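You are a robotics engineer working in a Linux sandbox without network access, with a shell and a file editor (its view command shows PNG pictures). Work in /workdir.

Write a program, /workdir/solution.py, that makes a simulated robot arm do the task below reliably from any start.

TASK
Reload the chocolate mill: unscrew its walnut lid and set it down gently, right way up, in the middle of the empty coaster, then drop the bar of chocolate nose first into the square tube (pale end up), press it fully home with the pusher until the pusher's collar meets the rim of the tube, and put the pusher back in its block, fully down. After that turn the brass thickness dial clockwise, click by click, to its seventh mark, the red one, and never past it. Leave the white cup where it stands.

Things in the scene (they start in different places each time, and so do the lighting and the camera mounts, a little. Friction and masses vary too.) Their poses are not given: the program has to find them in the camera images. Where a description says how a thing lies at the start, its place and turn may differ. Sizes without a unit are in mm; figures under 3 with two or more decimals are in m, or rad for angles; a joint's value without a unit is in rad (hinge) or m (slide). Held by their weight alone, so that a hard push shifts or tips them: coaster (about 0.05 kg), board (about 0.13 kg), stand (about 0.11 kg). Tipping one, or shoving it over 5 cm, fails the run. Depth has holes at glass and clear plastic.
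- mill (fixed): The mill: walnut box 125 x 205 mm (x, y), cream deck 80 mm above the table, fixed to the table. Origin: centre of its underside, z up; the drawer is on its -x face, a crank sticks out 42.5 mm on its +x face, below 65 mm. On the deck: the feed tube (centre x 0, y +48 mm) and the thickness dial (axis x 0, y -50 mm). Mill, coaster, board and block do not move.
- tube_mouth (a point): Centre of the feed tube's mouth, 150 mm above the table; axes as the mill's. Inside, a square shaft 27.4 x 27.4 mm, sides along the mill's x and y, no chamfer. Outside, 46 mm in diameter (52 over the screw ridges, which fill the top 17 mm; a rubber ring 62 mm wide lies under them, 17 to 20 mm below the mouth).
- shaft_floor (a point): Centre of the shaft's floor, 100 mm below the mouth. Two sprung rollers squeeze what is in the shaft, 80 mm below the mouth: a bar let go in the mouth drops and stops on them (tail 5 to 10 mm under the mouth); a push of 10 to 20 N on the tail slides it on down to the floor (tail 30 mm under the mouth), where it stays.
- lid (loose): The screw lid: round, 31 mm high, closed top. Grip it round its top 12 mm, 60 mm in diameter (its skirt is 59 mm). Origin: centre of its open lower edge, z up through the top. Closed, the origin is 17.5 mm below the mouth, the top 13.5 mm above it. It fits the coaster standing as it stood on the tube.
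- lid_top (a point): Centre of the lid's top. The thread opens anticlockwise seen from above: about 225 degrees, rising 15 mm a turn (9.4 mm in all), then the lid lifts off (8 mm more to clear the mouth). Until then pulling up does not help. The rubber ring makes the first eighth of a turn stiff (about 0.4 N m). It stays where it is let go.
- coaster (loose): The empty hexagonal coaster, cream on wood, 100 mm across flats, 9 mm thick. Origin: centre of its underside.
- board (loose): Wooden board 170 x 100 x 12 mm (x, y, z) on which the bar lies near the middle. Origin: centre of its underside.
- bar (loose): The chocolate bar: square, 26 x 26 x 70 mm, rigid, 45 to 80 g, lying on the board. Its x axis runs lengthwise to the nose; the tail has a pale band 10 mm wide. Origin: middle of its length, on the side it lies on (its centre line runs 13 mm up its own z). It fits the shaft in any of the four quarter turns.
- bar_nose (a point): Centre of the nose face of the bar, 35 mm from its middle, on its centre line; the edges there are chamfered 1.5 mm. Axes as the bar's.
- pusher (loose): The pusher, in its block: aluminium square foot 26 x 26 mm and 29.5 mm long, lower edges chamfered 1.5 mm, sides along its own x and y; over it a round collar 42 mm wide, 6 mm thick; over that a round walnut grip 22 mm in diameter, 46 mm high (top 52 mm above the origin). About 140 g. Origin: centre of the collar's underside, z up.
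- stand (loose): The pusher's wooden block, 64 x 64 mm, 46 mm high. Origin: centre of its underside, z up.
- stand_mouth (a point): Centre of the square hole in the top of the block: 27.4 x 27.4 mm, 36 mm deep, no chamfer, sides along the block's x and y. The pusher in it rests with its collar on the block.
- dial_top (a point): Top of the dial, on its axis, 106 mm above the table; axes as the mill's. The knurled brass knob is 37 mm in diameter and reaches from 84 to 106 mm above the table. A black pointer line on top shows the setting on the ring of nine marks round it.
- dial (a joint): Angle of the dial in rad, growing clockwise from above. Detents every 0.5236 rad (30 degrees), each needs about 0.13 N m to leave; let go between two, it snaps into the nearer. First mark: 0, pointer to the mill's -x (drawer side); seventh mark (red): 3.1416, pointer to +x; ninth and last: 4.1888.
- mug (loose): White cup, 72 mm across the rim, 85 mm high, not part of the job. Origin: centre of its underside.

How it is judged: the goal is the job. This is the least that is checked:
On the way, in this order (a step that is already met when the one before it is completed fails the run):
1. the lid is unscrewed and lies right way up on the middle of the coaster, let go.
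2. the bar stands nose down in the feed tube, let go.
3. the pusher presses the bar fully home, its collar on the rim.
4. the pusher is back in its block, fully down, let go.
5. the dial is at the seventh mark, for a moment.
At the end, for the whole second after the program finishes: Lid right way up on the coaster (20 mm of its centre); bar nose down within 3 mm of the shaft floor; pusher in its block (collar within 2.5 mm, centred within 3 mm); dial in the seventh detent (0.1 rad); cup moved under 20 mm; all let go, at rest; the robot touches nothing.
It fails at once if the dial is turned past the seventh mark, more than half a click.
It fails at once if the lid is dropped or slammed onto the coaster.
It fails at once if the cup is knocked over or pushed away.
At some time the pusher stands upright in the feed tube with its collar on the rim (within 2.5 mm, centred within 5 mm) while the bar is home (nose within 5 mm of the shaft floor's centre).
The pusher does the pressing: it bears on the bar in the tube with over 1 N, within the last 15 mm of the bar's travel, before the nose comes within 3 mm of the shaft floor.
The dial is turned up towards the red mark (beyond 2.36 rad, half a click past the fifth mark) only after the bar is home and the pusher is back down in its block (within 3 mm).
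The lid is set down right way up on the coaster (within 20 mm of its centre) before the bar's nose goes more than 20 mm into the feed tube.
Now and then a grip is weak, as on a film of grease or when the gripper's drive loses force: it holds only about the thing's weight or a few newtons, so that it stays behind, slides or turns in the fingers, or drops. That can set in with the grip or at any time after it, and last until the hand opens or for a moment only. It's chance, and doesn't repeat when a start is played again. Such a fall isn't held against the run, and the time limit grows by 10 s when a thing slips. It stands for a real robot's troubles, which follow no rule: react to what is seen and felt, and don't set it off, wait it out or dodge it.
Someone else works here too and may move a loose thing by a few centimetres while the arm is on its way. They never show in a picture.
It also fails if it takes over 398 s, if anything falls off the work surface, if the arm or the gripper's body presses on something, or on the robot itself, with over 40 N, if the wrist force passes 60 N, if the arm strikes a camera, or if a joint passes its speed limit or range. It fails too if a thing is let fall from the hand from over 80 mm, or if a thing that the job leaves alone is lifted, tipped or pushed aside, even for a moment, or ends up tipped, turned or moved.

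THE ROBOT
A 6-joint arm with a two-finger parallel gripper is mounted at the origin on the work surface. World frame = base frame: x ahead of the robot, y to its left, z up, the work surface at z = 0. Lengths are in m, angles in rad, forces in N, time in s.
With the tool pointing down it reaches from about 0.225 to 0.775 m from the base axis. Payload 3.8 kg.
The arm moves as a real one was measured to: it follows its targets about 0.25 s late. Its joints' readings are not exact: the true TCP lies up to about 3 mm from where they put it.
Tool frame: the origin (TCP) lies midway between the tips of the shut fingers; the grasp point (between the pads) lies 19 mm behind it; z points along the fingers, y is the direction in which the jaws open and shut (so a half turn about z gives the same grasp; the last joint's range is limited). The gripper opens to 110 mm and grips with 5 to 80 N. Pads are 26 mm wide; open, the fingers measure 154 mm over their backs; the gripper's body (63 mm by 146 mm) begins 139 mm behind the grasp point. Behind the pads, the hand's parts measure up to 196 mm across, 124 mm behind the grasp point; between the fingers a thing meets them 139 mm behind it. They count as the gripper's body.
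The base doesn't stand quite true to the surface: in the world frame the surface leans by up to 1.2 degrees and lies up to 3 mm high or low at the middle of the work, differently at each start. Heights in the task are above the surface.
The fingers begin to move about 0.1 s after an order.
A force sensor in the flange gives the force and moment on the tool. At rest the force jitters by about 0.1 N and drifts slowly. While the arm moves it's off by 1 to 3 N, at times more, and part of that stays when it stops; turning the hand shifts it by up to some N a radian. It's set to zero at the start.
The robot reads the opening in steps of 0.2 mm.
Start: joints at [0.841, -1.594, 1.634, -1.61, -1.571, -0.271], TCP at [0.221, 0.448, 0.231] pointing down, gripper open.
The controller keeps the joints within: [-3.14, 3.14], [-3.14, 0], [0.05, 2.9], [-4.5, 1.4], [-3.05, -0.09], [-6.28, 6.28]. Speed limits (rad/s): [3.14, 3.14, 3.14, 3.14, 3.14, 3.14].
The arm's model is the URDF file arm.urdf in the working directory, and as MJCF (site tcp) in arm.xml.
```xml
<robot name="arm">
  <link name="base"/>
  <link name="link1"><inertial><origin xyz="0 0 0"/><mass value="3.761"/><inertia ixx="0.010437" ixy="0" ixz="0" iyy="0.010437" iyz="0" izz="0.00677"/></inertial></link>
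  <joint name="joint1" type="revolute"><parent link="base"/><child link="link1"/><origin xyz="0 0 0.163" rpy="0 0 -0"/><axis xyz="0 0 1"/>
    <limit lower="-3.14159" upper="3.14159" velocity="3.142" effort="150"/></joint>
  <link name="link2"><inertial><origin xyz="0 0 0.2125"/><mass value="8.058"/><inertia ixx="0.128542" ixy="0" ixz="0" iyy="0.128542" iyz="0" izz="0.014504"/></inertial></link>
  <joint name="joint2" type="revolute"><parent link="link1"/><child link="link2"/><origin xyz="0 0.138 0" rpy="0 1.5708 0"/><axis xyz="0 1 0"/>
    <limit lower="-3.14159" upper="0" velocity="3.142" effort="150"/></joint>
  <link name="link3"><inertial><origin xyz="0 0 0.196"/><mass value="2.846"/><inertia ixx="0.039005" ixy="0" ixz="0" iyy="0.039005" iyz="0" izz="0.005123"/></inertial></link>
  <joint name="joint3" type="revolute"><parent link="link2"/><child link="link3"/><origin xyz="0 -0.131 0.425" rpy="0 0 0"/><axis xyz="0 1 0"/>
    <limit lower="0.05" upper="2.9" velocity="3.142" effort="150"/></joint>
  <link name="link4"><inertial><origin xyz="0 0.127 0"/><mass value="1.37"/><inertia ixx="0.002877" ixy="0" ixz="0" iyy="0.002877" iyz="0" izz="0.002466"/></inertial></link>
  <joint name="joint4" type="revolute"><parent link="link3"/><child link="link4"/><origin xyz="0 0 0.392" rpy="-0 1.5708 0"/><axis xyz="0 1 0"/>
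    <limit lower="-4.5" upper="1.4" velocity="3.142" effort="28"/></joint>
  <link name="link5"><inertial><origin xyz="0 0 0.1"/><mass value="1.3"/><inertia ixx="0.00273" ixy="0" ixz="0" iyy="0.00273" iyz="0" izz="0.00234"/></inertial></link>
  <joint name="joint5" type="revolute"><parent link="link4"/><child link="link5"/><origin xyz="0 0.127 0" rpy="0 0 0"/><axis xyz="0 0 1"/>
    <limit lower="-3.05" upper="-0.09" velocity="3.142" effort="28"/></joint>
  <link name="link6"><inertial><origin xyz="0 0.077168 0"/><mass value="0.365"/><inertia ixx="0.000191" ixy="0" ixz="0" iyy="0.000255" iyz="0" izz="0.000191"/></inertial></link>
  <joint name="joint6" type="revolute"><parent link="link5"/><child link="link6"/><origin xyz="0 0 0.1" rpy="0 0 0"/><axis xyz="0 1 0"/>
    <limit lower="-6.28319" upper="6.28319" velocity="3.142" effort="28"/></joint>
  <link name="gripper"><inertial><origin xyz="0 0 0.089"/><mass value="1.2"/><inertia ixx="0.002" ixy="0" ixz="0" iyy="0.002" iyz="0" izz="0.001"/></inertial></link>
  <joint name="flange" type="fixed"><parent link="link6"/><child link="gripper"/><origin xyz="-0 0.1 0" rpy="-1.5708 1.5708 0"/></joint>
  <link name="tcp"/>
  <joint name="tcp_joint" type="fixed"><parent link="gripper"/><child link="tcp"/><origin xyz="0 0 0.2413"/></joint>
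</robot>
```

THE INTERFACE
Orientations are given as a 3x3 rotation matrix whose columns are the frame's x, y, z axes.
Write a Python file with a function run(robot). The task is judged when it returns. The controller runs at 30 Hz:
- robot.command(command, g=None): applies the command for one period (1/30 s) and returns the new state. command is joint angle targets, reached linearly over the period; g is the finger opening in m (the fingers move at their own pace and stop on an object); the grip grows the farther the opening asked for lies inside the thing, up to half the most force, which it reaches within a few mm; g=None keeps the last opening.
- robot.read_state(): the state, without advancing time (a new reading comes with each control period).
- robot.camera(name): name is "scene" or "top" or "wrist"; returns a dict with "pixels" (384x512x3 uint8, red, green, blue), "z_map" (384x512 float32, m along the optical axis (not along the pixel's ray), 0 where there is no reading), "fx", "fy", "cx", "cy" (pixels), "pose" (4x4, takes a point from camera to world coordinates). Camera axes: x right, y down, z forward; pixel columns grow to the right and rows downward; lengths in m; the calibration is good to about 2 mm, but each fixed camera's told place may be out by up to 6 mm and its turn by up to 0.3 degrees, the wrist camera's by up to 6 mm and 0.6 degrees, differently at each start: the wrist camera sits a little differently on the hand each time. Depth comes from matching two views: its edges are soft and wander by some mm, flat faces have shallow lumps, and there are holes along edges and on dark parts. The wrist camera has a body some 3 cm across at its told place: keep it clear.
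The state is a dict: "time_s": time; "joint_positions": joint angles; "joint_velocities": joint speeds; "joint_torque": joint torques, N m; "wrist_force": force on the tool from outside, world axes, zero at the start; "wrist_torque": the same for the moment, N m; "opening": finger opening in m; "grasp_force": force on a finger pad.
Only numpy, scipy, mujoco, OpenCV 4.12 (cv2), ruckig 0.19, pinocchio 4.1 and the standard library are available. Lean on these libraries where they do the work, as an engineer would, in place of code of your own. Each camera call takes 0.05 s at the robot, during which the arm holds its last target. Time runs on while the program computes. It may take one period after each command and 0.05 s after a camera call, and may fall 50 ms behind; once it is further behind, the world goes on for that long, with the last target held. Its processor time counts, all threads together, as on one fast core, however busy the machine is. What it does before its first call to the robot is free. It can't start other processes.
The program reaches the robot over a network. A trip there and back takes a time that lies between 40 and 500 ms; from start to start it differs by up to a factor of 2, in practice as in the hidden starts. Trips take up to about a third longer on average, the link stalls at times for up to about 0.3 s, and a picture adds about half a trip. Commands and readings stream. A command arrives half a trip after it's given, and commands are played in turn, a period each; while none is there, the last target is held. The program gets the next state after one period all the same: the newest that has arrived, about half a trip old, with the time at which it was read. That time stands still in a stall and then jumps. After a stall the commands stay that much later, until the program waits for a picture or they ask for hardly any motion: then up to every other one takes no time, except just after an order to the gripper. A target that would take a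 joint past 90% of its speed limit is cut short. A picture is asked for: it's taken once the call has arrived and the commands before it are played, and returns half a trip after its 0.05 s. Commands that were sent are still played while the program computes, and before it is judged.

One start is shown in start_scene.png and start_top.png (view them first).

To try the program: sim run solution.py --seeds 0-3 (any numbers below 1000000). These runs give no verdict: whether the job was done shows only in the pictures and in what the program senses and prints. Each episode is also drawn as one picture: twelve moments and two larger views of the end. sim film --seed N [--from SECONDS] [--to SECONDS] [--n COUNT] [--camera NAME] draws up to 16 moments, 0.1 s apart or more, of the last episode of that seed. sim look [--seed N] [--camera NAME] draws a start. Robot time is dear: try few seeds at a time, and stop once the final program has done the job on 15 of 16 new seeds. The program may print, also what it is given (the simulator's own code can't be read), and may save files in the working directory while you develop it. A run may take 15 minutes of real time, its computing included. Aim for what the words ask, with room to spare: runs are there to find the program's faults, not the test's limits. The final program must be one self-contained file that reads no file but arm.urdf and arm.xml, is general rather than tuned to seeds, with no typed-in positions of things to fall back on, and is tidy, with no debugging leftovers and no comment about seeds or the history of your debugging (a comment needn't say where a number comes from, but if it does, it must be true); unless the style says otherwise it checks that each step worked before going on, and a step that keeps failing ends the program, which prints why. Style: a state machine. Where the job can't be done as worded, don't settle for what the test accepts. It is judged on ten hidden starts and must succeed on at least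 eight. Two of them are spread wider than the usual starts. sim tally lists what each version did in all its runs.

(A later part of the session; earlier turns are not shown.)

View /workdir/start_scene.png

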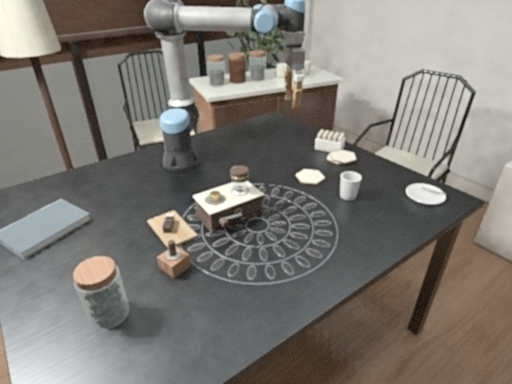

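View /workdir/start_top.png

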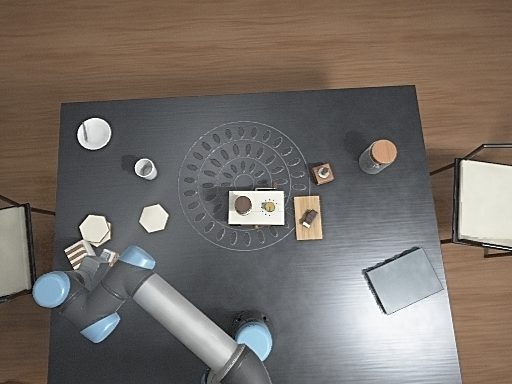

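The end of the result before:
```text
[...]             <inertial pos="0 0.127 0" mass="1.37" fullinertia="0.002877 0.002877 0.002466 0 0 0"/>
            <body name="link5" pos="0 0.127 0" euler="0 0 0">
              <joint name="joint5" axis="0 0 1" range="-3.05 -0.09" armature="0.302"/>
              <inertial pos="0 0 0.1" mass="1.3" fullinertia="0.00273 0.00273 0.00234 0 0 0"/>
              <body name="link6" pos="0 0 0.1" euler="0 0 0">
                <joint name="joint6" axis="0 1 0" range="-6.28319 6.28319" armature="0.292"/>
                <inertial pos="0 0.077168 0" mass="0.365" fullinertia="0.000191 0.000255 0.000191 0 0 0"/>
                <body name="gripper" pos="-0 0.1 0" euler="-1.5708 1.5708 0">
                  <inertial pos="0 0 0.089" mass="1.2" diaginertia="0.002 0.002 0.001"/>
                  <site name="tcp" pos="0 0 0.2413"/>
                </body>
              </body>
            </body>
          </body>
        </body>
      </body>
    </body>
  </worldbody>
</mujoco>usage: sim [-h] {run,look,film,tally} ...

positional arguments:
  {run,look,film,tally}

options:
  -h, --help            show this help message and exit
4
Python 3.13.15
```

```bash
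cd /workdir; for c in run look film tally; do sim $c --help; done; for s in 1 2 3 4 5 6; do sim look --seed $s --camera top; done; sim look --seed 1 --camera wrist; ls pics
```

```text
usage: sim run [-h] [--seeds SEEDS] [--film] program

positional arguments:
  program

options:
  -h, --help     show this help message and exit
  --seeds SEEDS
  --film
usage: sim look [-h] [--seed SEED] [--camera CAMERA]

options:
  -h, --help       show this help message and exit
  --seed SEED
  --camera CAMERA
usage: sim film [-h] [--seed SEED] [--from START] [--to STOP] [--n N]
                [--camera CAMERA]

options:
  -h, --help       show this help message and exit
  --seed SEED
  --from START
  --to STOP
  --n N
  --camera CAMERA
usage: sim tally [-h] [program]

positional arguments:
  program

options:
  -h, --help  show this help message and exit
picture: /workdir/pics/look_1.png
picture: /workdir/pics/look_2.png
picture: /workdir/pics/look_3.png
picture: /workdir/pics/look_4.png
picture: /workdir/pics/look_5.png
picture: /workdir/pics/look_6.png
picture: /workdir/pics/look_7.png
look_1.png
look_2.png
look_3.png
look_4.png
look_5.png
look_6.png
look_7.png
```

```bash
cd /workdir; python -c "
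import cv2,numpy as np
im=[cv2.imread(f'pics/look_{i}.png') for i in range(1,8)]
print([i.shape for i in im])
cv2.imwrite('m.png',np.vstack([np.hstack(im[:3]),np.hstack(im[3:6])]))"
```

View /workdir/m.png

View /workdir/pics/look_7.png

```text
[(384, 512, 3), (384, 512, 3), (384, 512, 3), (384, 512, 3), (384, 512, 3), (384, 512, 3), (384, 512, 3)]
```

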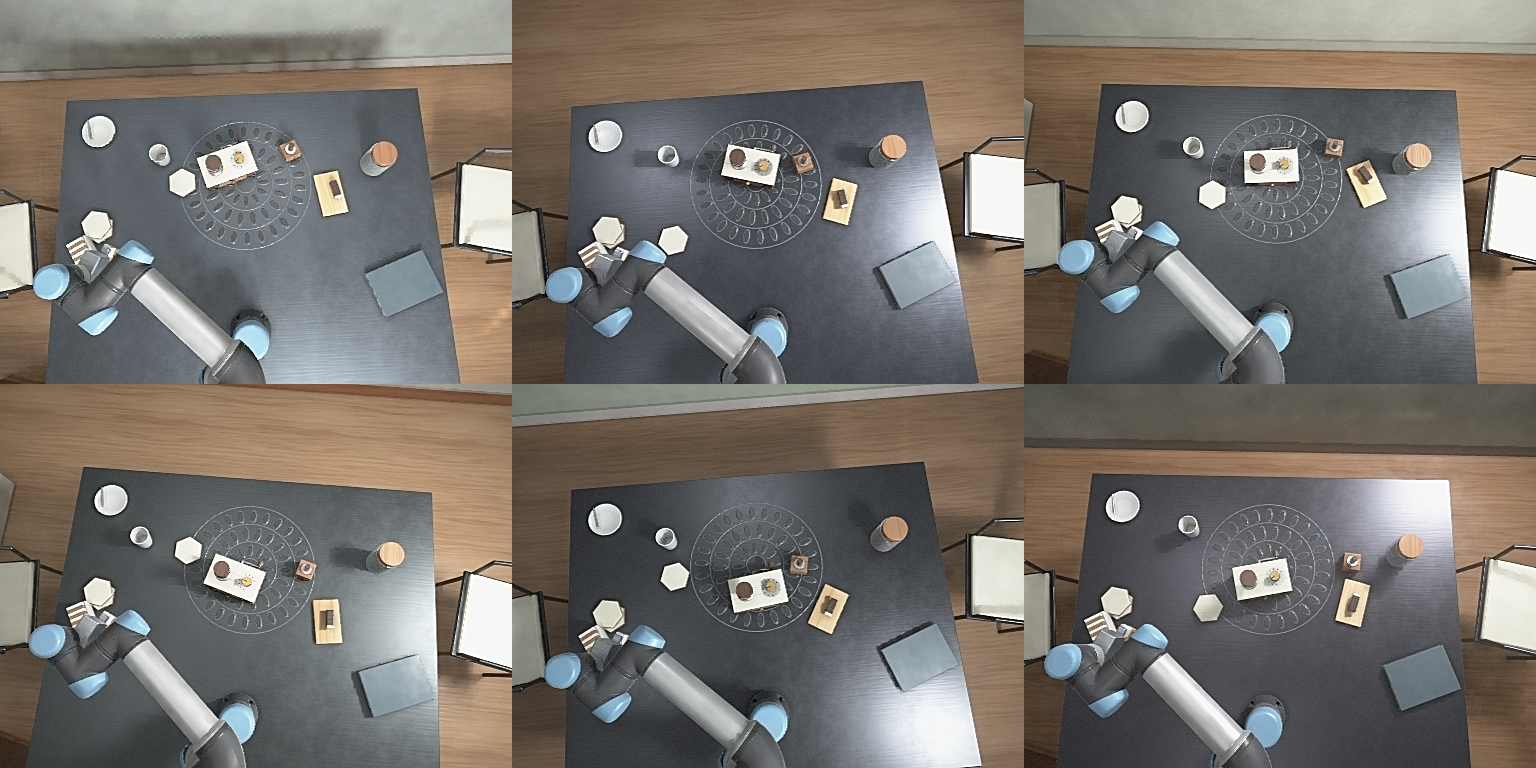

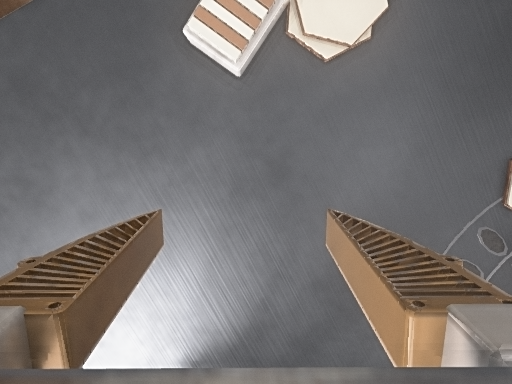

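```bash
cd /workdir; mkdir -p d; cat > probe.py <<'E'
import numpy as np, mujoco, pickle, time
m=mujoco.MjModel.from_xml_path('arm.xml'); d=mujoco.MjData(m)
def fk(q):
    d.qpos[:]=q; mujoco.mj_kinematics(m,d); T=np.eye(4); T[:3,:3]=d.site_xmat[0].reshape(3,3); T[:3,3]=d.site_xpos[0]; return T
def run(robot):
    np.set_printoptions(precision=4,suppress=True)
    s=robot.read_state(); print(s)
    T=fk(s['joint_positions']); print(T)
    out={}
    for n in ('scene','top','wrist'):
        c=robot.camera(n); out[n]=c; print(n,c['fx'],c['fy'],c['cx'],c['cy'],'\n',c['pose'],robot.read_state()['time_s'],c.keys())
    print(np.linalg.inv(T)@out['wrist']['pose'])
    pickle.dump(out,open('d/p0.pkl','wb'))
E
sim run probe.py --seeds 0; ls d
```

```text
seed 0: ran (3.48 s)
  peaks (forces smoothed over 0.04 s; joint_speed as a share of its limit): {'wrist_N': 0.04, 'joint_speed': 0.0}
  printed:
    {'time_s': 0.0, 'joint_positions': array([ 0.8407, -1.5943,  1.6338, -1.6103, -1.5708, -0.2713]), 'joint_velocities': array([ 0.0014, -0.0005, -0.0025, -0.0003, -0.0016,  0.    ]), 'joint_torque': array([ -0.0507, -23.5633, -24.5516,  -2.8072,  -0.0214,   0.0016]), 'wrist_force': array([0., 0., 0.]), 'wrist_torque': array([-0.0001, -0.0011,  0.0007]), 'grasp_force': 0.0, 'opening': 0.110418}
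    [[-0.4429 -0.8966 -0.      0.2214]
     [-0.8966  0.4429 -0.      0.4483]
     [ 0.      0.     -1.      0.2311]
     [ 0.      0.      0.      1.    ]]
    scene 363.79248263071383 363.79248263071383 250.8624259272268 192.16288269556603 
     [[ 0.5772  0.4551 -0.678   1.3366]
     [ 0.8165 -0.3095  0.4874 -0.5951]
     [ 0.012  -0.8349 -0.5503  0.7817]
     [ 0.      0.      0.      1.    ]] 0.5 dict_keys(['pixels', 'z_map', 'fx', 'fy', 'cx', 'cy', 'pose'])
    top 379.790257366748 379.790257366748 248.69779416089315 183.43982335573344 
     [[-0.022  -0.977   0.2121  0.2347]
     [-0.9997  0.0243  0.0084 -0.033 ]
     [-0.0133 -0.2119 -0.9772  1.4736]
     [ 0.      0.      0.      1.    ]] 1.225 dict_keys(['pixels', 'z_map', 'fx', 'fy', 'cx', 'cy', 'pose'])
    wrist 342.4755530212969 342.4755530212969 252.45983542385486 189.6471559437458 
     [[ 0.897  -0.4314 -0.0961  0.2548]
     [-0.442  -0.8754 -0.1956  0.5117]
     [ 0.0003  0.218  -0.976   0.4517]
     [ 0.      0.      0.      1.    ]] 1.9417 dict_keys(['pixels', 'z_map', 'fx', 'fy', 'cx', 'cy', 'pose'])
    [[-0.001   0.976   0.218  -0.0716]
     [-1.     -0.0009 -0.0005 -0.0018]
     [-0.0003 -0.218   0.976  -0.2206]
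     [ 0.      0.      0.      1.    ]]
1 run
p0.pkl
```

```bash
cd /workdir; cat > viz.py <<'E'
import numpy as np, cv2, pickle
def cloud(c):
    v,u=np.mgrid[:384,:512]; z=c['z_map']
    P=np.stack([(u-c['cx'])/c['fx']*z,(v-c['cy'])/c['fy']*z,z],-1)
    return P@c['pose'][:3,:3].T+c['pose'][:3,3]
def hm(c,lo=-0.01,hi=0.18):
    h=cloud(c)[...,2]; im=cv2.applyColorMap(np.clip((h-lo)/(hi-lo)*255,0,255).astype(np.uint8),cv2.COLORMAP_TURBO); im[c['z_map']==0]=0; return im
def bgr(c): return np.ascontiguousarray(c['pixels'][...,::-1])
E
python -c "
from viz import *
o=pickle.load(open('d/p0.pkl','rb'))
cv2.imwrite('m.png',np.vstack([np.hstack([bgr(o[n]) for n in o]),np.hstack([hm(o[n]) for n in o])]))
c=o['top'];cv2.imwrite('m2.png',cv2.resize(np.vstack([bgr(c)[130:270,60:400],hm(c,-0.02,0.05)[130:270,60:400]]),None,fx=4,fy=4,interpolation=0))
P=cloud(c)
for u,v in [(243,205),(309,218),(322,173),(153,218),(96,228),(146,168),(383,153)]: print(P[v,u])
"
```

View /workdir/m.png

View /workdir/m2.png

```text
[0.46765084 0.00369887 0.00642036]
[ 0.41188438 -0.25217202 -0.00372778]
[ 0.58949327 -0.3129529   0.00175076]
[0.42490382 0.35457152 0.00708063]
[0.38821698 0.56316903 0.03531725]
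[0.62465502 0.38698183 0.01411865]
[ 0.62374706 -0.51067805  0.14562741]
```

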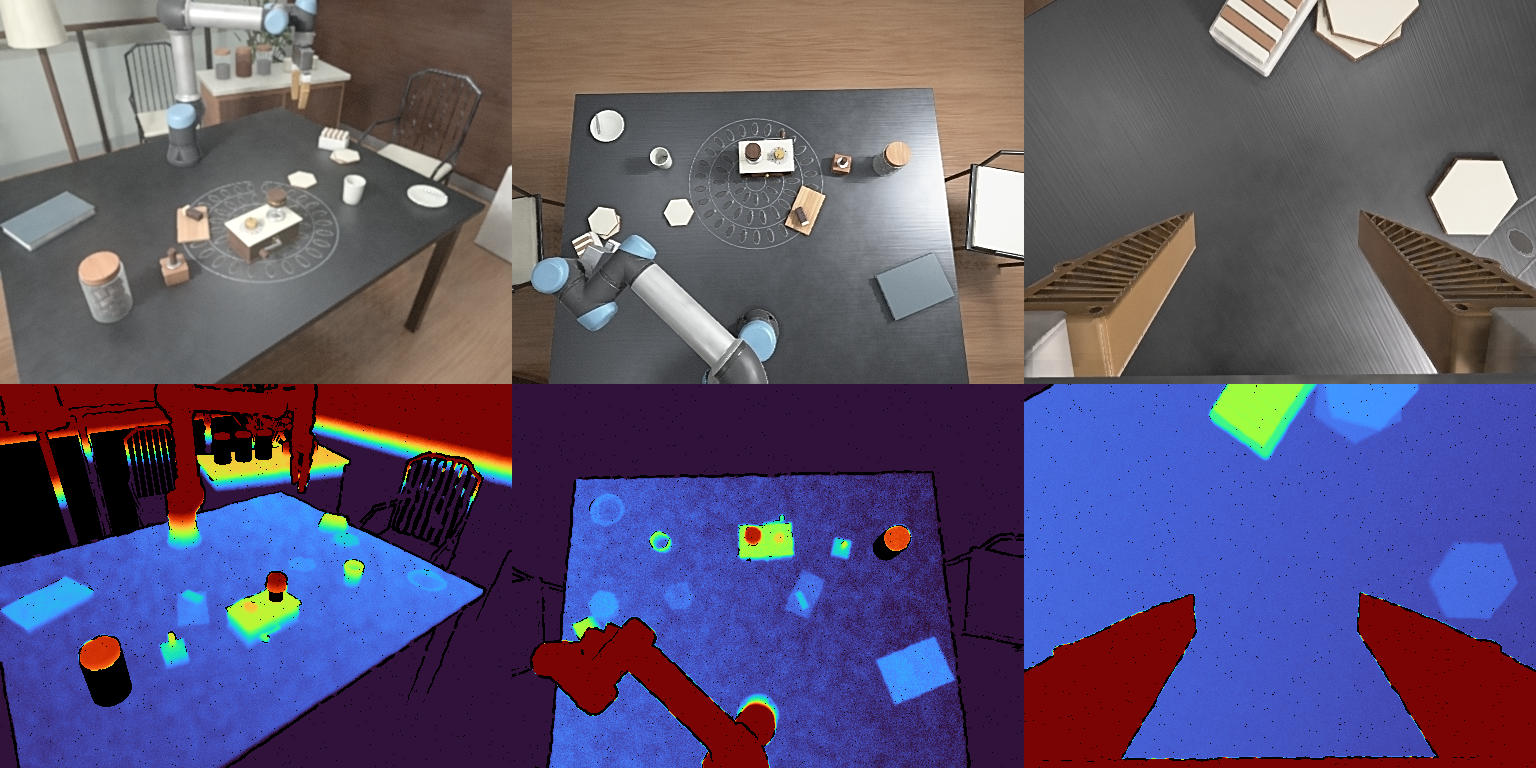

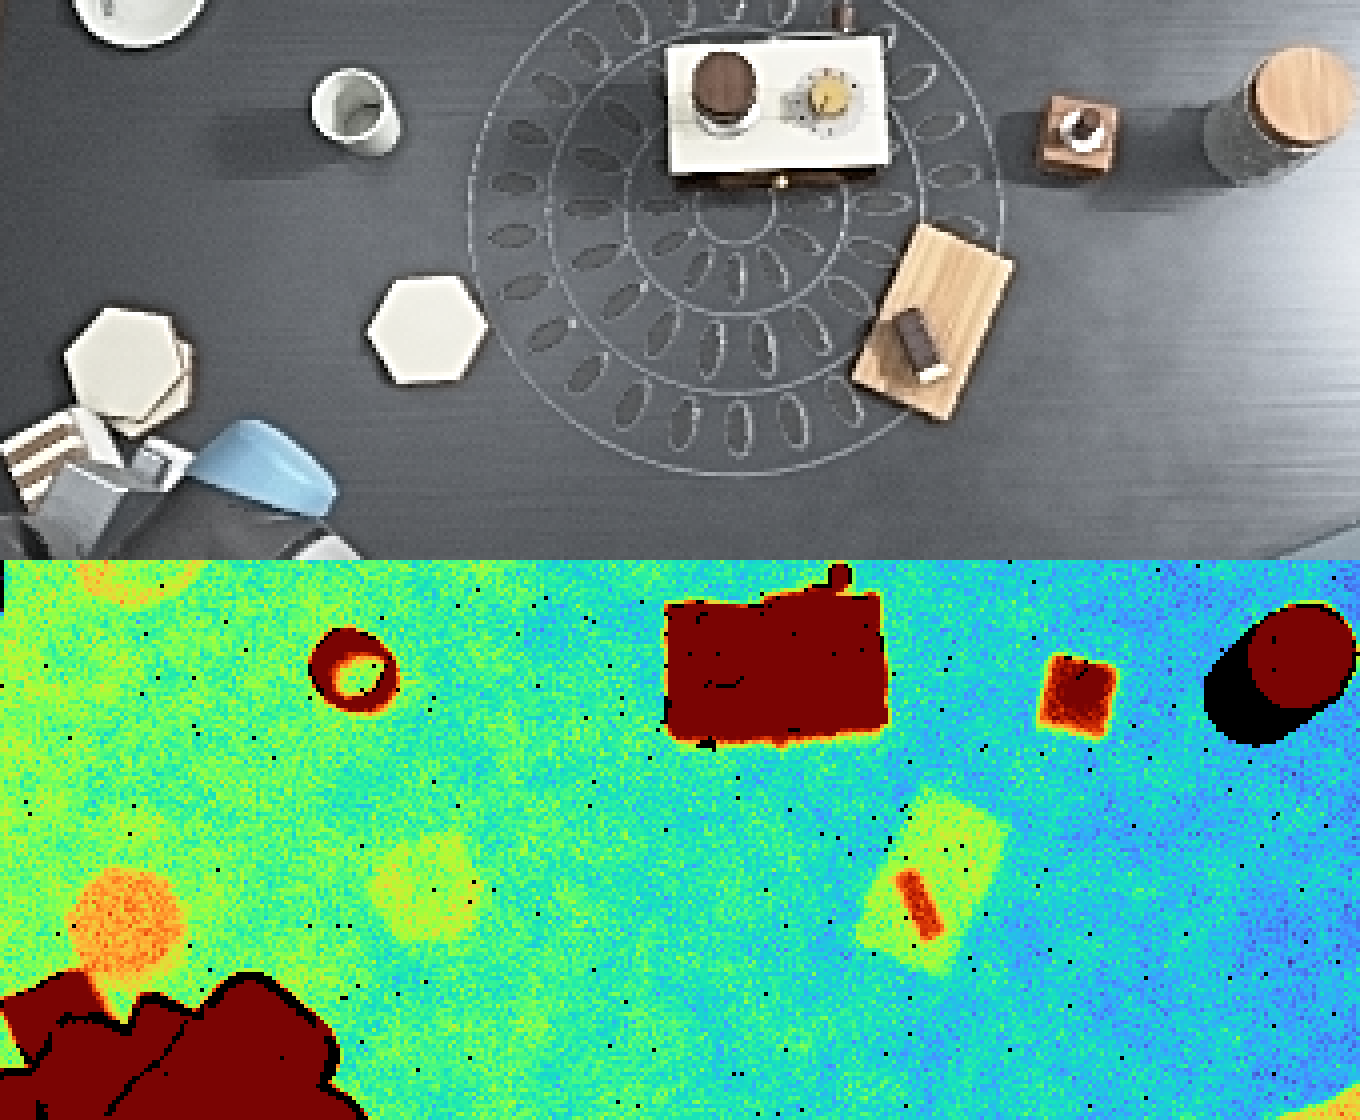

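```bash
cd /workdir; cat > base.py <<'E'
import numpy as np, mujoco, pickle, cv2
from scipy.spatial.transform import Rotation as Rot
m=mujoco.MjModel.from_xml_path('arm.xml'); d=mujoco.MjData(m)
def fk(q):
    d.qpos[:]=q; mujoco.mj_kinematics(m,d); T=np.eye(4); T[:3,:3]=d.site_xmat[0].reshape(3,3); T[:3,3]=d.site_xpos[0]; return T
def ik(T,q):
    q=np.array(q,float); J=np.zeros((6,6))
    for i in range(60):
        A=fk(q); e=np.r_[T[:3,3]-A[:3,3],Rot.from_matrix(T[:3,:3]@A[:3,:3].T).as_rotvec()]
        if abs(e).max()<1e-6: break
        mujoco.mj_comPos(m,d); mujoco.mj_jacSite(m,d,J[:3],J[3:],0)
        dq=np.linalg.solve(J.T@J+1e-6*np.eye(6),J.T@e); q+=dq*min(1,.4/abs(dq).max())
    return q
def down(p,yaw):
    c,s=np.cos(yaw),np.sin(yaw); T=np.eye(4); T[:3,:3]=[[c,s,0],[s,-c,0],[0,0,-1]]; T[:3,3]=p; return T
class A:
    def __init__(s,r): s.r=r; s.s=r.read_state(); s.q=s.s['joint_positions'].copy(); s.log=[]; s.pics={}; s.g=.11
    def step(s,q=None):
        if q is not None: s.q=q
        s.s=s.r.command(s.q,s.g); s.log.append((s.q.copy(),s.g,s.s))
    def hold(s,t):
        for _ in range(int(t*30)): s.step()
    def jm(s,q,v=1.):
        q0=s.q.copy(); n=int(30*max(.8,abs(q-q0).max()/v*1.6))
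        for k in range(1,n+1): u=k/n; s.step(q0+(q-q0)*(u*u*(3-2*u)))
    def go(s,T,v=1.): s.jm(ik(T,s.q),v)
    def lin(s,T,t,smooth=True):
        T0=fk(s.q); w=Rot.from_matrix(T[:3,:3]@T0[:3,:3].T).as_rotvec(); n=int(t*30)
        for k in range(1,n+1):
            u=k/n; u=u*u*(3-2*u) if smooth else u; X=np.eye(4); X[:3,:3]=Rot.from_rotvec(w*u).as_matrix()@T0[:3,:3]; X[:3,3]=T0[:3,3]*(1-u)+T[:3,3]*u; s.step(ik(X,s.q))
    def pic(s,k,n='wrist'):
        s.hold(.7); c=s.r.camera(n); s.step(); c['q']=s.s['joint_positions']; c['qc']=s.q.copy(); c['t']=s.s['time_s']; c['s']=s.s; s.pics[k]=c; return c
E
python -c "
from viz import *
o=pickle.load(open('d/p0.pkl','rb'))
c=o['top'];P=cloud(c)
for u,v in [(241,151),(267,154),(331,162),(290,215),(166,212)]: print(P[v,u])
"
cat > probe.py <<'E'
exec(open('base.py').read())
def run(robot):
    a=A(robot); a.pic('w0'); a.pic('top','top')
    lid=np.array([.632,.006,.17])
    a.go(down([.3,.4,.3],-2.0))
    for i,y in enumerate([-np.pi,-np.pi/2,0]):
        a.go(down([.63,0,.22],y),1.3); a.pic(f'lid{i}')
    a.go(down([.63,0,.22],-np.pi/2),1.3)
    a.go(down([.63,-.09,.18],-np.pi)); a.pic('dial')
    a.go(down([.62,-.32,.2],-np.pi));a.go(down([.62,-.32,.13],-np.pi)); a.pic('stand')
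    a.go(down([.42,-.19,.13],-np.pi)); a.go(down([.42,-.19,.08],-np.pi)); a.pic('bar')
    a.go(down([.42,-.19,.25],-np.pi));a.go(down([.44,.28,.25],-np.pi));a.go(down([.44,.28,.1],-np.pi)); a.pic('coaster')
    a.g=0; a.hold(1.5); a.pic('shut'); a.g=.026; a.hold(1); a.pic('g26')
    pickle.dump((a.pics,a.log),open('d/p1.pkl','wb'))
E
```

```text
[0.63917108 0.00326485 0.1636659 ]
[ 0.64316565 -0.09238069  0.10450445]
[ 0.60982567 -0.33253415  0.09035677]
[ 0.42044148 -0.17503745  0.0345148 ]
[0.44641771 0.30321285 0.01249306]
```

```bash
cd /workdir; sim run probe.py --seeds 0; python -c "
from viz import *
o,l=pickle.load(open('d/p1.pkl','rb'))
k=['lid0','lid1','lid2','dial','stand','bar','coaster','shut','g26']
for f,n in((bgr,'m.png'),(hm,'m2.png')): cv2.imwrite(n,np.vstack([np.hstack([f(o[n]) for n in k[i:i+3]]) for i in (0,3,6)]))
from base import *
np.set_printoptions(precision=4,suppress=True)
for n in k: print(n,o[n]['q']-o[n]['qc'],(np.linalg.inv(fk(o[n]['q']))@o[n]['pose'])[:3,3],o[n]['s']['wrist_force'],o[n]['s']['wrist_torque'],o[n]['s']['opening'])
"
```

View /workdir/m.png

View /workdir/m2.png

```text
seed 0: ran (36.87 s)
  peaks (forces smoothed over 0.04 s; joint_speed as a share of its limit): {'wrist_N': 3.01, 'joint_speed': 0.38}
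seed 0 drawn, picture: /workdir/pics/film_2_0.png
1 run
lid0 [ 0.0001 -0.      0.      0.     -0.     -0.    ] [-0.0715 -0.0013 -0.2206] [ 7.0045 -6.3538  0.0572] [-0.1918 -0.2439  0.0667] 0.109956
lid1 [ 0.  0. -0. -0.  0.  0.] [-0.0716 -0.0019 -0.2206] [-4.3127  0.0598 -0.1925] [ 0.0307  0.1576 -0.0084] 0.109956
lid2 [ 0. -0.  0.  0.  0.  0.] [-0.0716 -0.0019 -0.2206] [-10.5798 -11.0235   0.1225] [-0.3569  0.3535  0.0683] 0.109956
dial [ 0. -0. -0.  0. -0. -0.] [-0.0716 -0.0018 -0.2206] [ 7.0996 -6.4373  0.279 ] [-0.2068 -0.2446  0.0792] 0.109956
stand [ 0.  0. -0.  0.  0. -0.] [-0.0716 -0.0018 -0.2207] [ 6.994  -6.345   0.4312] [-0.2159 -0.2373  0.0924] 0.109956
bar [ 0.  0. -0.  0. -0. -0.] [-0.0716 -0.0018 -0.2206] [ 7.0593 -6.0453  0.5568] [-0.2081 -0.23    0.079 ] 0.109956
coaster [-0.     -0.     -0.0001  0.0002 -0.     -0.    ] [-0.0717 -0.0018 -0.2211] [ 6.9536 -6.4449  0.0566] [-0.2151 -0.2236  0.0811] 0.109956
shut [ 0.  0. -0. -0. -0. -0.] [-0.0716 -0.0018 -0.2206] [ 7.2983 -6.2574  0.0785] [-0.2233 -0.2375  0.0954] 0.000462
g26 [-0.  0. -0.  0. -0. -0.] [-0.0716 -0.0018 -0.2206] [ 7.2454 -6.4293 -0.0318] [-0.2085 -0.2396  0.079 ] 0.026103
```

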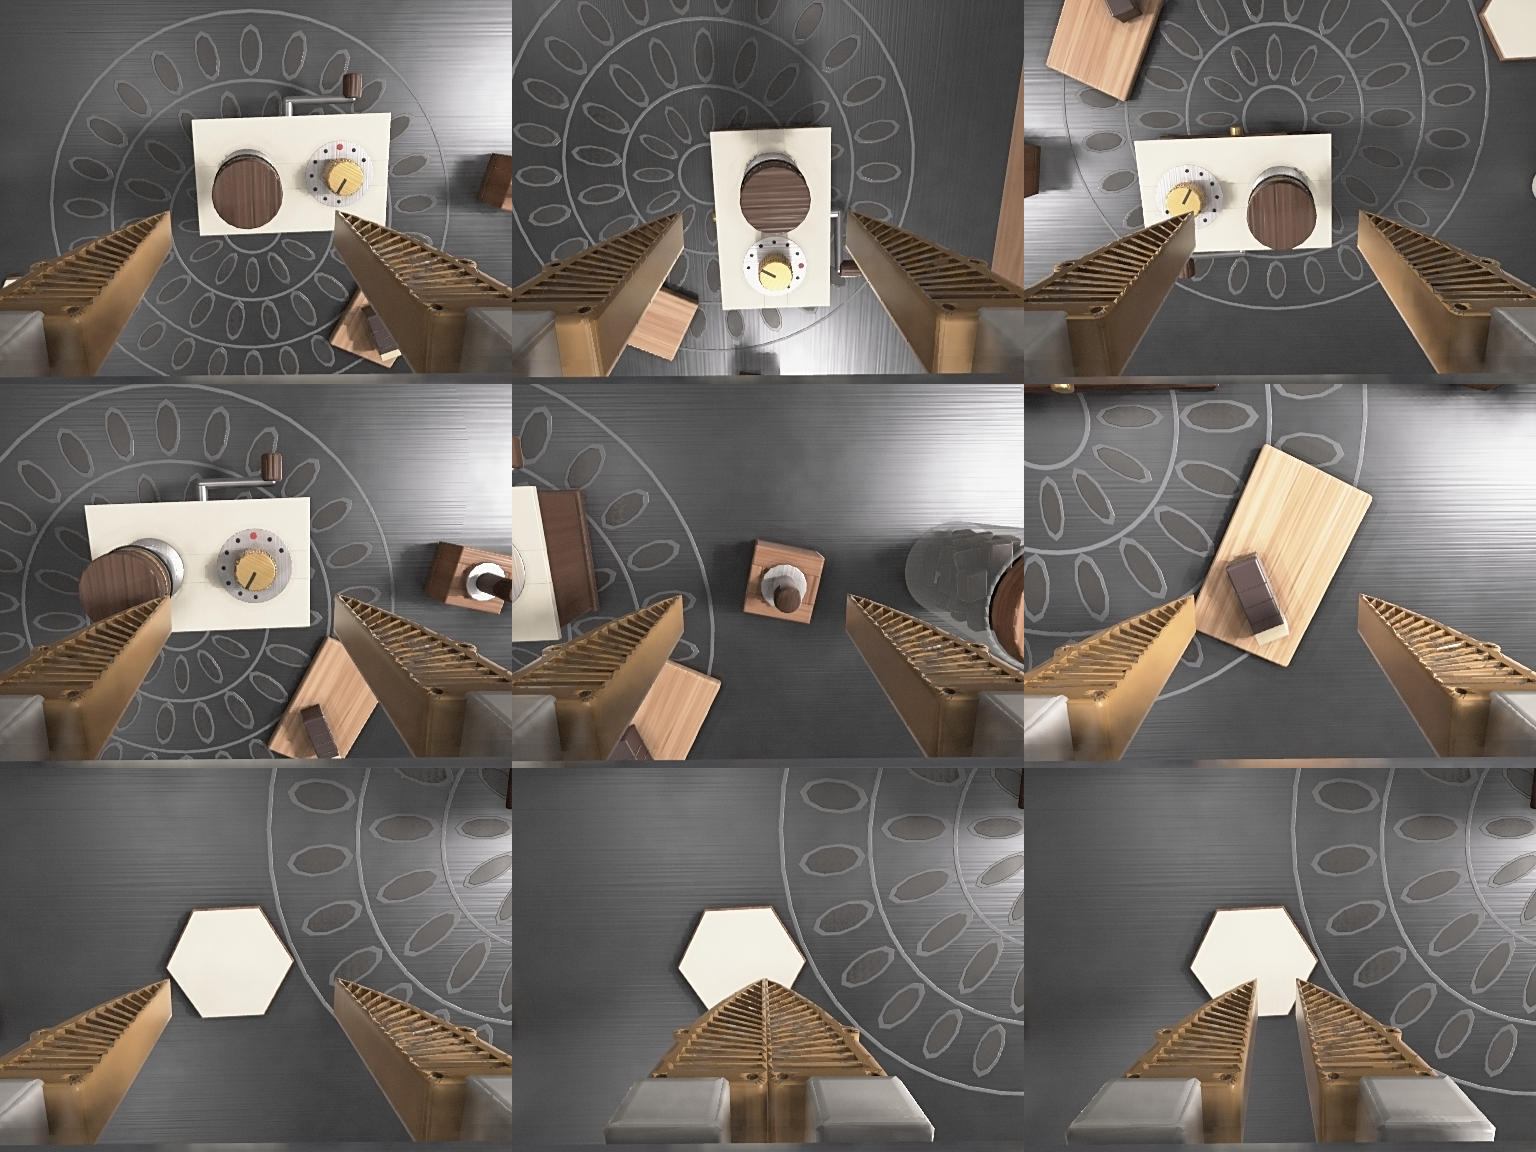

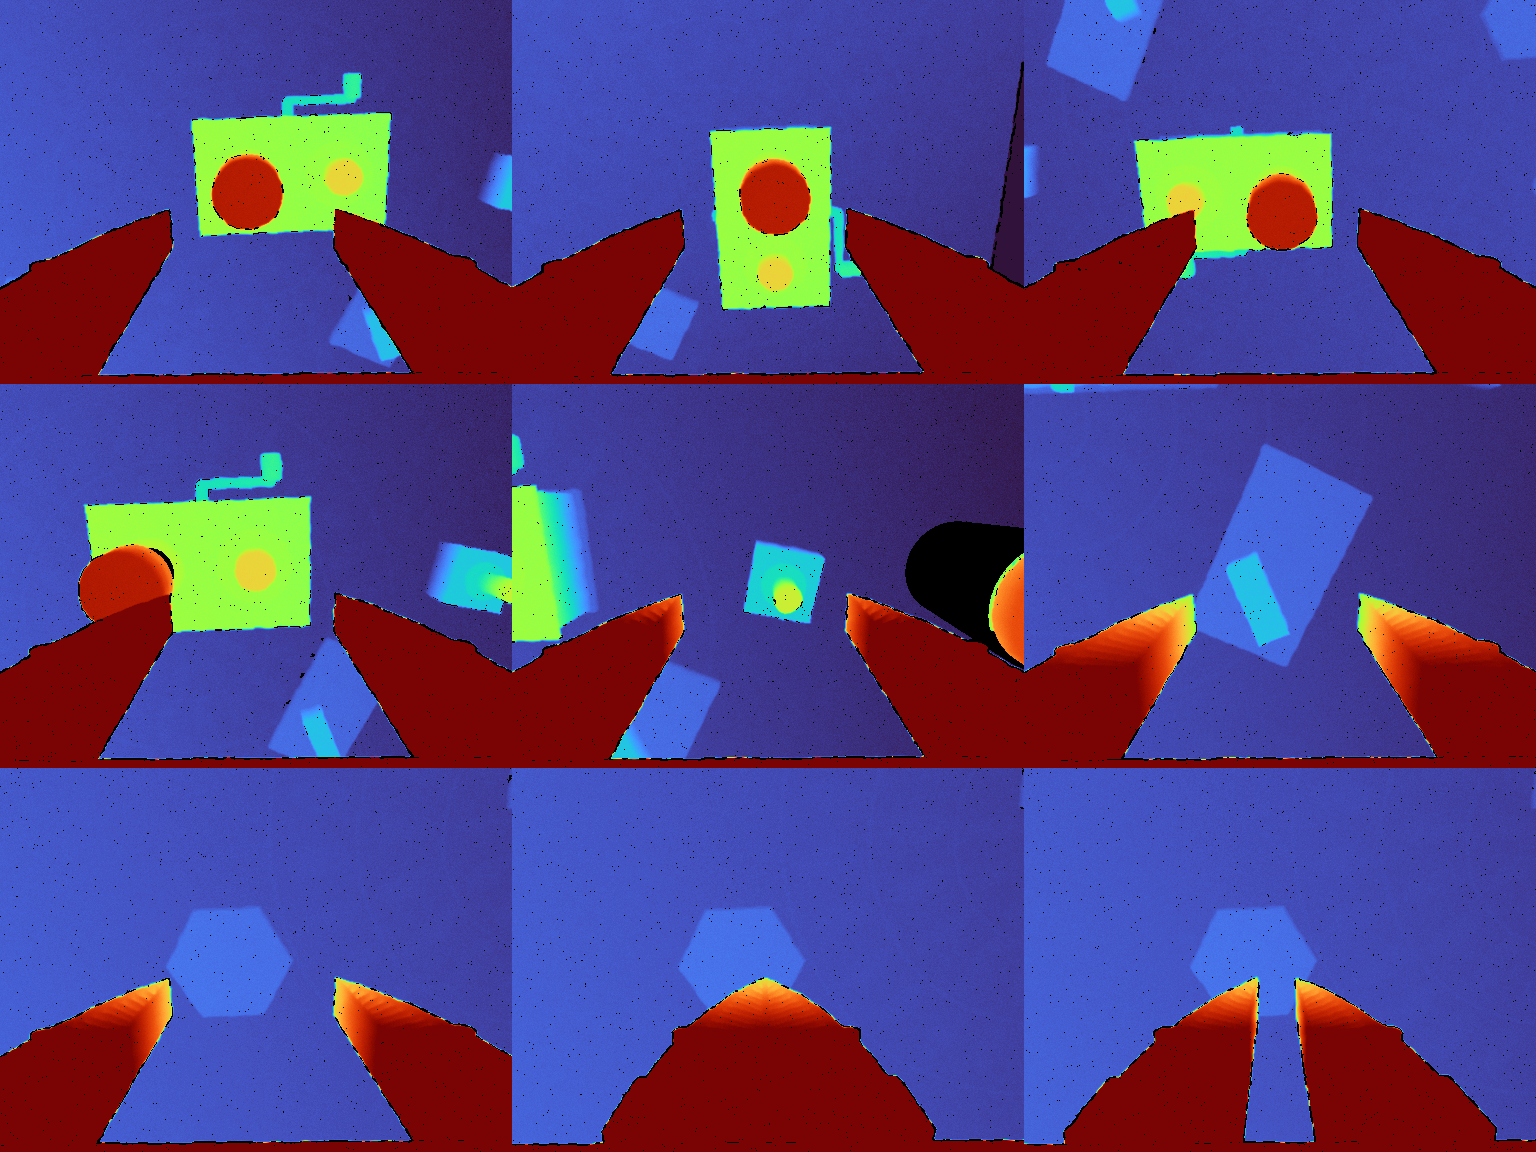

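```bash
cd /workdir; cat > t1.py <<'E'
from viz import *
from base import *
from scipy.optimize import least_squares
from scipy.ndimage import map_coordinates
np.set_printoptions(precision=4,suppress=True,linewidth=150)
o,l=pickle.load(open('d/p1.pkl','rb'))
def pose(x):
    T=np.eye(4);T[:3,:3]=Rot.from_rotvec(x[3:6]).as_matrix();T[:3,3]=x[:3];return T
def ap(T,P): return P@T[:3,:3].T+T[:3,3]
def proj(c,T,P):
    X=ap(np.linalg.inv(T),P); return np.c_[c['fx']*X[:,0]/X[:,2]+c['cx'],c['fy']*X[:,1]/X[:,2]+c['cy']]
C=np.array([[-1,-1],[1,-1],[1,1],[-1,1]])*[.0625,.1025]
P=[];N=[]
for i in range(4):
    a,b=C[i],C[(i+1)%4]
    for u in np.linspace(.06,.94,30): P.append(np.r_[a+(b-a)*u,.08]); t=(b-a)/np.linalg.norm(b-a); N.append([t[1],-t[0],0])
P=np.array(P);N=np.array(N)
ks=['lid0','lid1','lid2','dial']
x=np.zeros(14); x[:3]=[.64,-.043,0]; x[5]=.04
for W in (14,6,3,3):
    obs=[]
    for k in ks:
        c=o[k]; T=c['pose']@pose(x[6:12]); M=pose(x[:6])
        uv=proj(c,T,ap(M,P)); t=proj(c,T,ap(M,P+.001*np.cross([0,0,1],N)))-uv; n=np.c_[-t[:,1],t[:,0]]; n/=np.linalg.norm(n,axis=1)[:,None]
        s=np.arange(-W-1,W+1.01,.25); S=uv[:,None]+n[:,None]*s[None,:,None]
        I=map_coordinates(c['pixels'].astype(float).mean(2),[S[...,1],S[...,0]],order=1); G=I[:,:-4]-I[:,4:]
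        j=G.argmax(1); ok=(G.max(1)>30)
        w=np.clip(G-G.max(1)[:,None]*.5,0,None)*(abs(np.arange(G.shape[1])-j[:,None])<7); off=(w*s[2:-2]).sum(1)/(w.sum(1)+1e-9)
        W3=cloud(c); L=ap(np.linalg.inv(M),ap(T@np.linalg.inv(c['pose']),W3.reshape(-1,3)))
        mk=(abs(L[:,0])<.055)&(abs(L[:,1])<.095)&(abs(L[:,2]-.08)<.012)&(np.hypot(L[:,0],L[:,1]+.05)>.04)&(np.hypot(L[:,0],L[:,1]-.048)>.045)
        obs.append((c,P[ok],(uv+n*off[:,None])[ok],n[ok],ap(np.linalg.inv(c['pose']),W3.reshape(-1,3)[mk][::40])))
    def res(x,sp=False):
        r=[]
        for c,p,uv,n,D in obs:
            T=c['pose']@pose(x[6:12]); M=pose(x[:6])
            r.append(((proj(c,T,ap(M,p))-uv)*n).sum(1)+x[12]); r.append((ap(np.linalg.inv(M)@T,D*(1+x[13]))[:,2]-.08)*500)
        return r if sp else np.concatenate(r+[x[6:9]*100,x[9:12]*50])
    x=least_squares(res,x,loss='cauchy',f_scale=.5,x_scale='jac').x
    print(x)
for r in res(x,True): print(len(r),np.median(r),np.median(abs(r)))
import sys
for r in res(x,True)[::2]: print(r[::3].round(1))
for k in ks:
    c=o[k];T=c['pose']@pose(x[6:12]);L=ap(np.linalg.inv(pose(x[:6]))@T@np.linalg.inv(c['pose']),cloud(c).reshape(-1,3))
    print(k,[ (np.median(L[mk],axis=0),L[mk,2].std()) for mk in [(np.hypot(L[:,0],L[:,1]-.048)<.04)&(abs(L[:,2]-.1635)<.004),(np.hypot(L[:,0],L[:,1]+.05)<.03)&(abs(L[:,2]-.106)<.004),(np.hypot(L[:,0],L[:,1])<.2)&(abs(L[:,2])<.006)]])
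Z=lambda k,u,v:cv2.resize(bgr(o[k])[v-60:v+60,u-60:u+60],None,fx=5,fy=5,interpolation=cv2.INTER_CUBIC)
cv2.imwrite('m.png',np.vstack([np.hstack([Z('stand',272,200),Z('bar',232,210)]),np.hstack([Z('dial',255,185),Z('lid0',247,190)])]))
c=o['g26'];L=ap(np.linalg.inv(fk(c['q']))@c['pose']@pose(x[6:12])@np.linalg.inv(c['pose']),cloud(c).reshape(-1,3)); L=L[(c['z_map'].ravel()>0)]
for z in np.arange(.006,-.13,-.004):
    S=L[(abs(L[:,2]-z)<.001)&(abs(L[:,0])<.03)]
    if len(S)>3: print(round(z,3),len(S),np.percentile(S[:,0],[2,50,98]),np.percentile(S[:,1],[1,99]),np.percentile(abs(S[:,1]),1))
E
python t1.py
```

View /workdir/m.png

```text
[ 0.6401 -0.0418  0.0013  0.0118  0.0023  0.0279 -0.0032 -0.0033 -0.0005  0.0023  0.0065  0.0107  0.1428  0.0016]
[ 0.6401 -0.0418  0.0012  0.0125  0.0027  0.0277 -0.0029 -0.0031 -0.0005  0.0029  0.0056  0.0108  0.1646  0.0018]
[ 0.6402 -0.0418  0.0011  0.0122  0.0013  0.0276 -0.0031 -0.003  -0.0005  0.0033  0.0063  0.0111  0.1595  0.0018]
[ 0.6402 -0.0418  0.0011  0.0123  0.0012  0.0276 -0.003  -0.0029 -0.0005  0.0034  0.006   0.0111  0.1666  0.0018]
116 0.02344277322924053 0.11804973616948977
181 0.010086275402644562 0.2379565147168708
118 0.01494790721021011 0.13499728981485704
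167 -0.0030290506924865457 0.21421039888502164
109 0.008930099935964136 0.1349526748784823
159 0.028530295308339115 0.2755988136005985
96 -0.00740169013796757 0.05897158920631952
229 -0.02065296639715969 0.2539901558036087
[-0.2  0.1  0.2  0.1  0.1  0.   0.1  0.2 -0.2 -0.1  0.1  0.1 -0.2  0.1 -0.1 -0.1  0.1 -0.1 -0.1  0.1 -0.1  0.1  0.2 -0.  -0.1  0.   0.2  0.1 -0.1
  0.1  0.   0.  -0.1  0.1  0.  -0.1  0.1 -0.2  2.8]
[-0.4  0.2 -0.1 -0.1  0.1 -0.1  0.2 -0.1 -0.   0.1  0.1  0.2  0.2  0.3 -0.  -0.2 -0.2 -0.1  0.1  0.2  0.2 -0.2 -0.1 -0.1 -0.3  0.1 -0.1  0.2 -0.1
  0.1  0.1  0.2  0.  -0.2 -0.2  0.   0.3  0.3  0.2  0.1]
[ 0.1 -0.3  0.1 -0.  -0.1  0.4  0.2 -0.1  3.6  1.9 -0.2  0.1  0.  -0.  -0.1  0.  -0.1 -0.1 -0.2 -0.1 -0.1  0.1  0.   0.2  0.3  0.2  0.2 -0.1 -0.1
  0.2 -0.1 -0.1  0.2 -0.1 -0.1  0.1  0.2]
[ 0.   0.   0.   0.   0.  -0.  -0.  -0.1 -0.  -0.   0.1 -0.2 -0.   0.1 -0.1 -0.2 -0.   0.1  0.1 -0.3  0.  -0.2  0.   0.2 -0.6 -0.3  0.1  0.1 -0.2
 -0.1  0.1 -0. ]
lid0 [(array([0.0018, 0.0482, 0.1639]), np.float64(0.000830090041723373)), (array([ 0.0013, -0.0483,  0.1065]), np.float64(0.001139376288060498)), (array([0.0704, 0.0188, 0.0009]), np.float64(0.0009248063408269441))]
lid1 [(array([0.    , 0.0501, 0.1639]), np.float64(0.0008632528373222777)), (array([-0.0005, -0.0467,  0.1064]), np.float64(0.0012415085883420239)), (array([-0.0108,  0.0715,  0.0009]), np.float64(0.0009577558217294974))]
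lid2 [(array([-0.0016,  0.0485,  0.1639]), np.float64(0.0008703642133886862)), (array([-0.0035, -0.0491,  0.1065]), np.float64(0.0012114121617417843)), (array([-0.0743,  0.0175,  0.001 ]), np.float64(0.0009882590803928833))]
dial [(array([0.0073, 0.0491, 0.1639]), np.float64(0.0008854369167062408)), (array([ 0.0013, -0.0496,  0.1066]), np.float64(0.0010700434940269239)), (array([ 0.0744, -0.0096,  0.0009]), np.float64(0.0008865886396714611))]
0.006 6 [-0.009   0.0031  0.0186] [-0.0176  0.0249] 0.013212932326163468
0.002 14 [-0.011  -0.0082  0.0244] [-0.0219  0.0332] 0.013104094077408089
-0.002 10 [-0.012  -0.0094  0.0004] [-0.0131  0.0189] 0.012743061544219739
-0.006 20 [-0.0129 -0.0109  0.0102] [-0.0194  0.0402] 0.01280080043739699
-0.01 42 [-0.0127 -0.0113  0.0276] [-0.054   0.0258] 0.012570369153473834
-0.014 39 [-0.0127 -0.0112  0.0164] [-0.0411  0.0458] 0.01279254095070115
-0.018 71 [-0.0124 -0.011   0.0076] [-0.0354  0.0342] 0.012636459171674103
-0.022 42 [-0.0125 -0.0114  0.0067] [-0.032  0.03 ] 0.012557954506897822
-0.026 84 [-0.013  -0.0114  0.0107] [-0.0296  0.035 ] 0.012561537400161575
-0.03 77 [-0.0128 -0.0112  0.0097] [-0.0386  0.0441] 0.012561709805564956
-0.034 113 [-0.013  -0.0114  0.0129] [-0.0346  0.036 ] 0.012286214167769387
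-0.038 83 [-0.013  -0.0114  0.0079] [-0.0423  0.0409] 0.012716660736779586
-0.042 131 [-0.013  -0.0113  0.0082] [-0.0612  0.0464] 0.012300477940023508
-0.046 142 [-0.0132 -0.0118  0.0116] [-0.0498  0.0369] 0.012573520944309287
-0.05 153 [-0.0132 -0.0118  0.0084] [-0.0476  0.0406] 0.012347363763984837
-0.054 177 [-0.0131 -0.0118  0.0119] [-0.0491  0.0376] 0.01248915228930821
-0.058 180 [-0.013  -0.0118  0.0112] [-0.0413  0.0532] 0.012305142570433976
-0.062 234 [-0.013  -0.012   0.0043] [-0.0415  0.0452] 0.012636860510917404
-0.066 221 [-0.013  -0.0121  0.008 ] [-0.0477  0.0456] 0.012315931386586121
-0.07 262 [-0.013  -0.012   0.0117] [-0.0472  0.0507] 0.012445228271259242
-0.074 313 [-0.0132 -0.0121  0.0086] [-0.0548  0.0441] 0.012494997224842253
-0.078 285 [-0.013  -0.0121  0.0118] [-0.0486  0.0499] 0.012379179552094485
-0.082 411 [-0.0132 -0.0122  0.004 ] [-0.0529  0.0502] 0.012439556924184197
-0.086 415 [-0.0132 -0.0122  0.0126] [-0.0565  0.0516] 0.012478180728633126
-0.09 423 [-0.0132 -0.0121  0.0074] [-0.0489  0.0526] 0.012486007446702745
-0.094 530 [-0.0132 -0.0121  0.0062] [-0.0489  0.0481] 0.012459080267513075
-0.098 498 [-0.0132 -0.0122  0.0075] [-0.0486  0.049 ] 0.012528161290481713
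-0.102 516 [-0.0132 -0.0122  0.0096] [-0.0492  0.0494] 0.012678004857376935
-0.106 874 [-0.0132 -0.0122  0.0073] [-0.0502  0.0496] 0.012666548806219095
-0.11 845 [-0.0132 -0.0123  0.0032] [-0.0539  0.0508] 0.012553878550528417
-0.114 476 [-0.0133 -0.0122  0.0085] [-0.0515  0.0508] 0.012546876624789496
-0.118 846 [-0.0135 -0.0125  0.0077] [-0.0511  0.0504] 0.012539087293993615
-0.122 1029 [-0.0145 -0.012   0.0084] [-0.0517  0.053 ] 0.012590036517958309
-0.126 1076 [-0.015  -0.0139  0.0063] [-0.0525  0.0529] 0.0150051908536553
```

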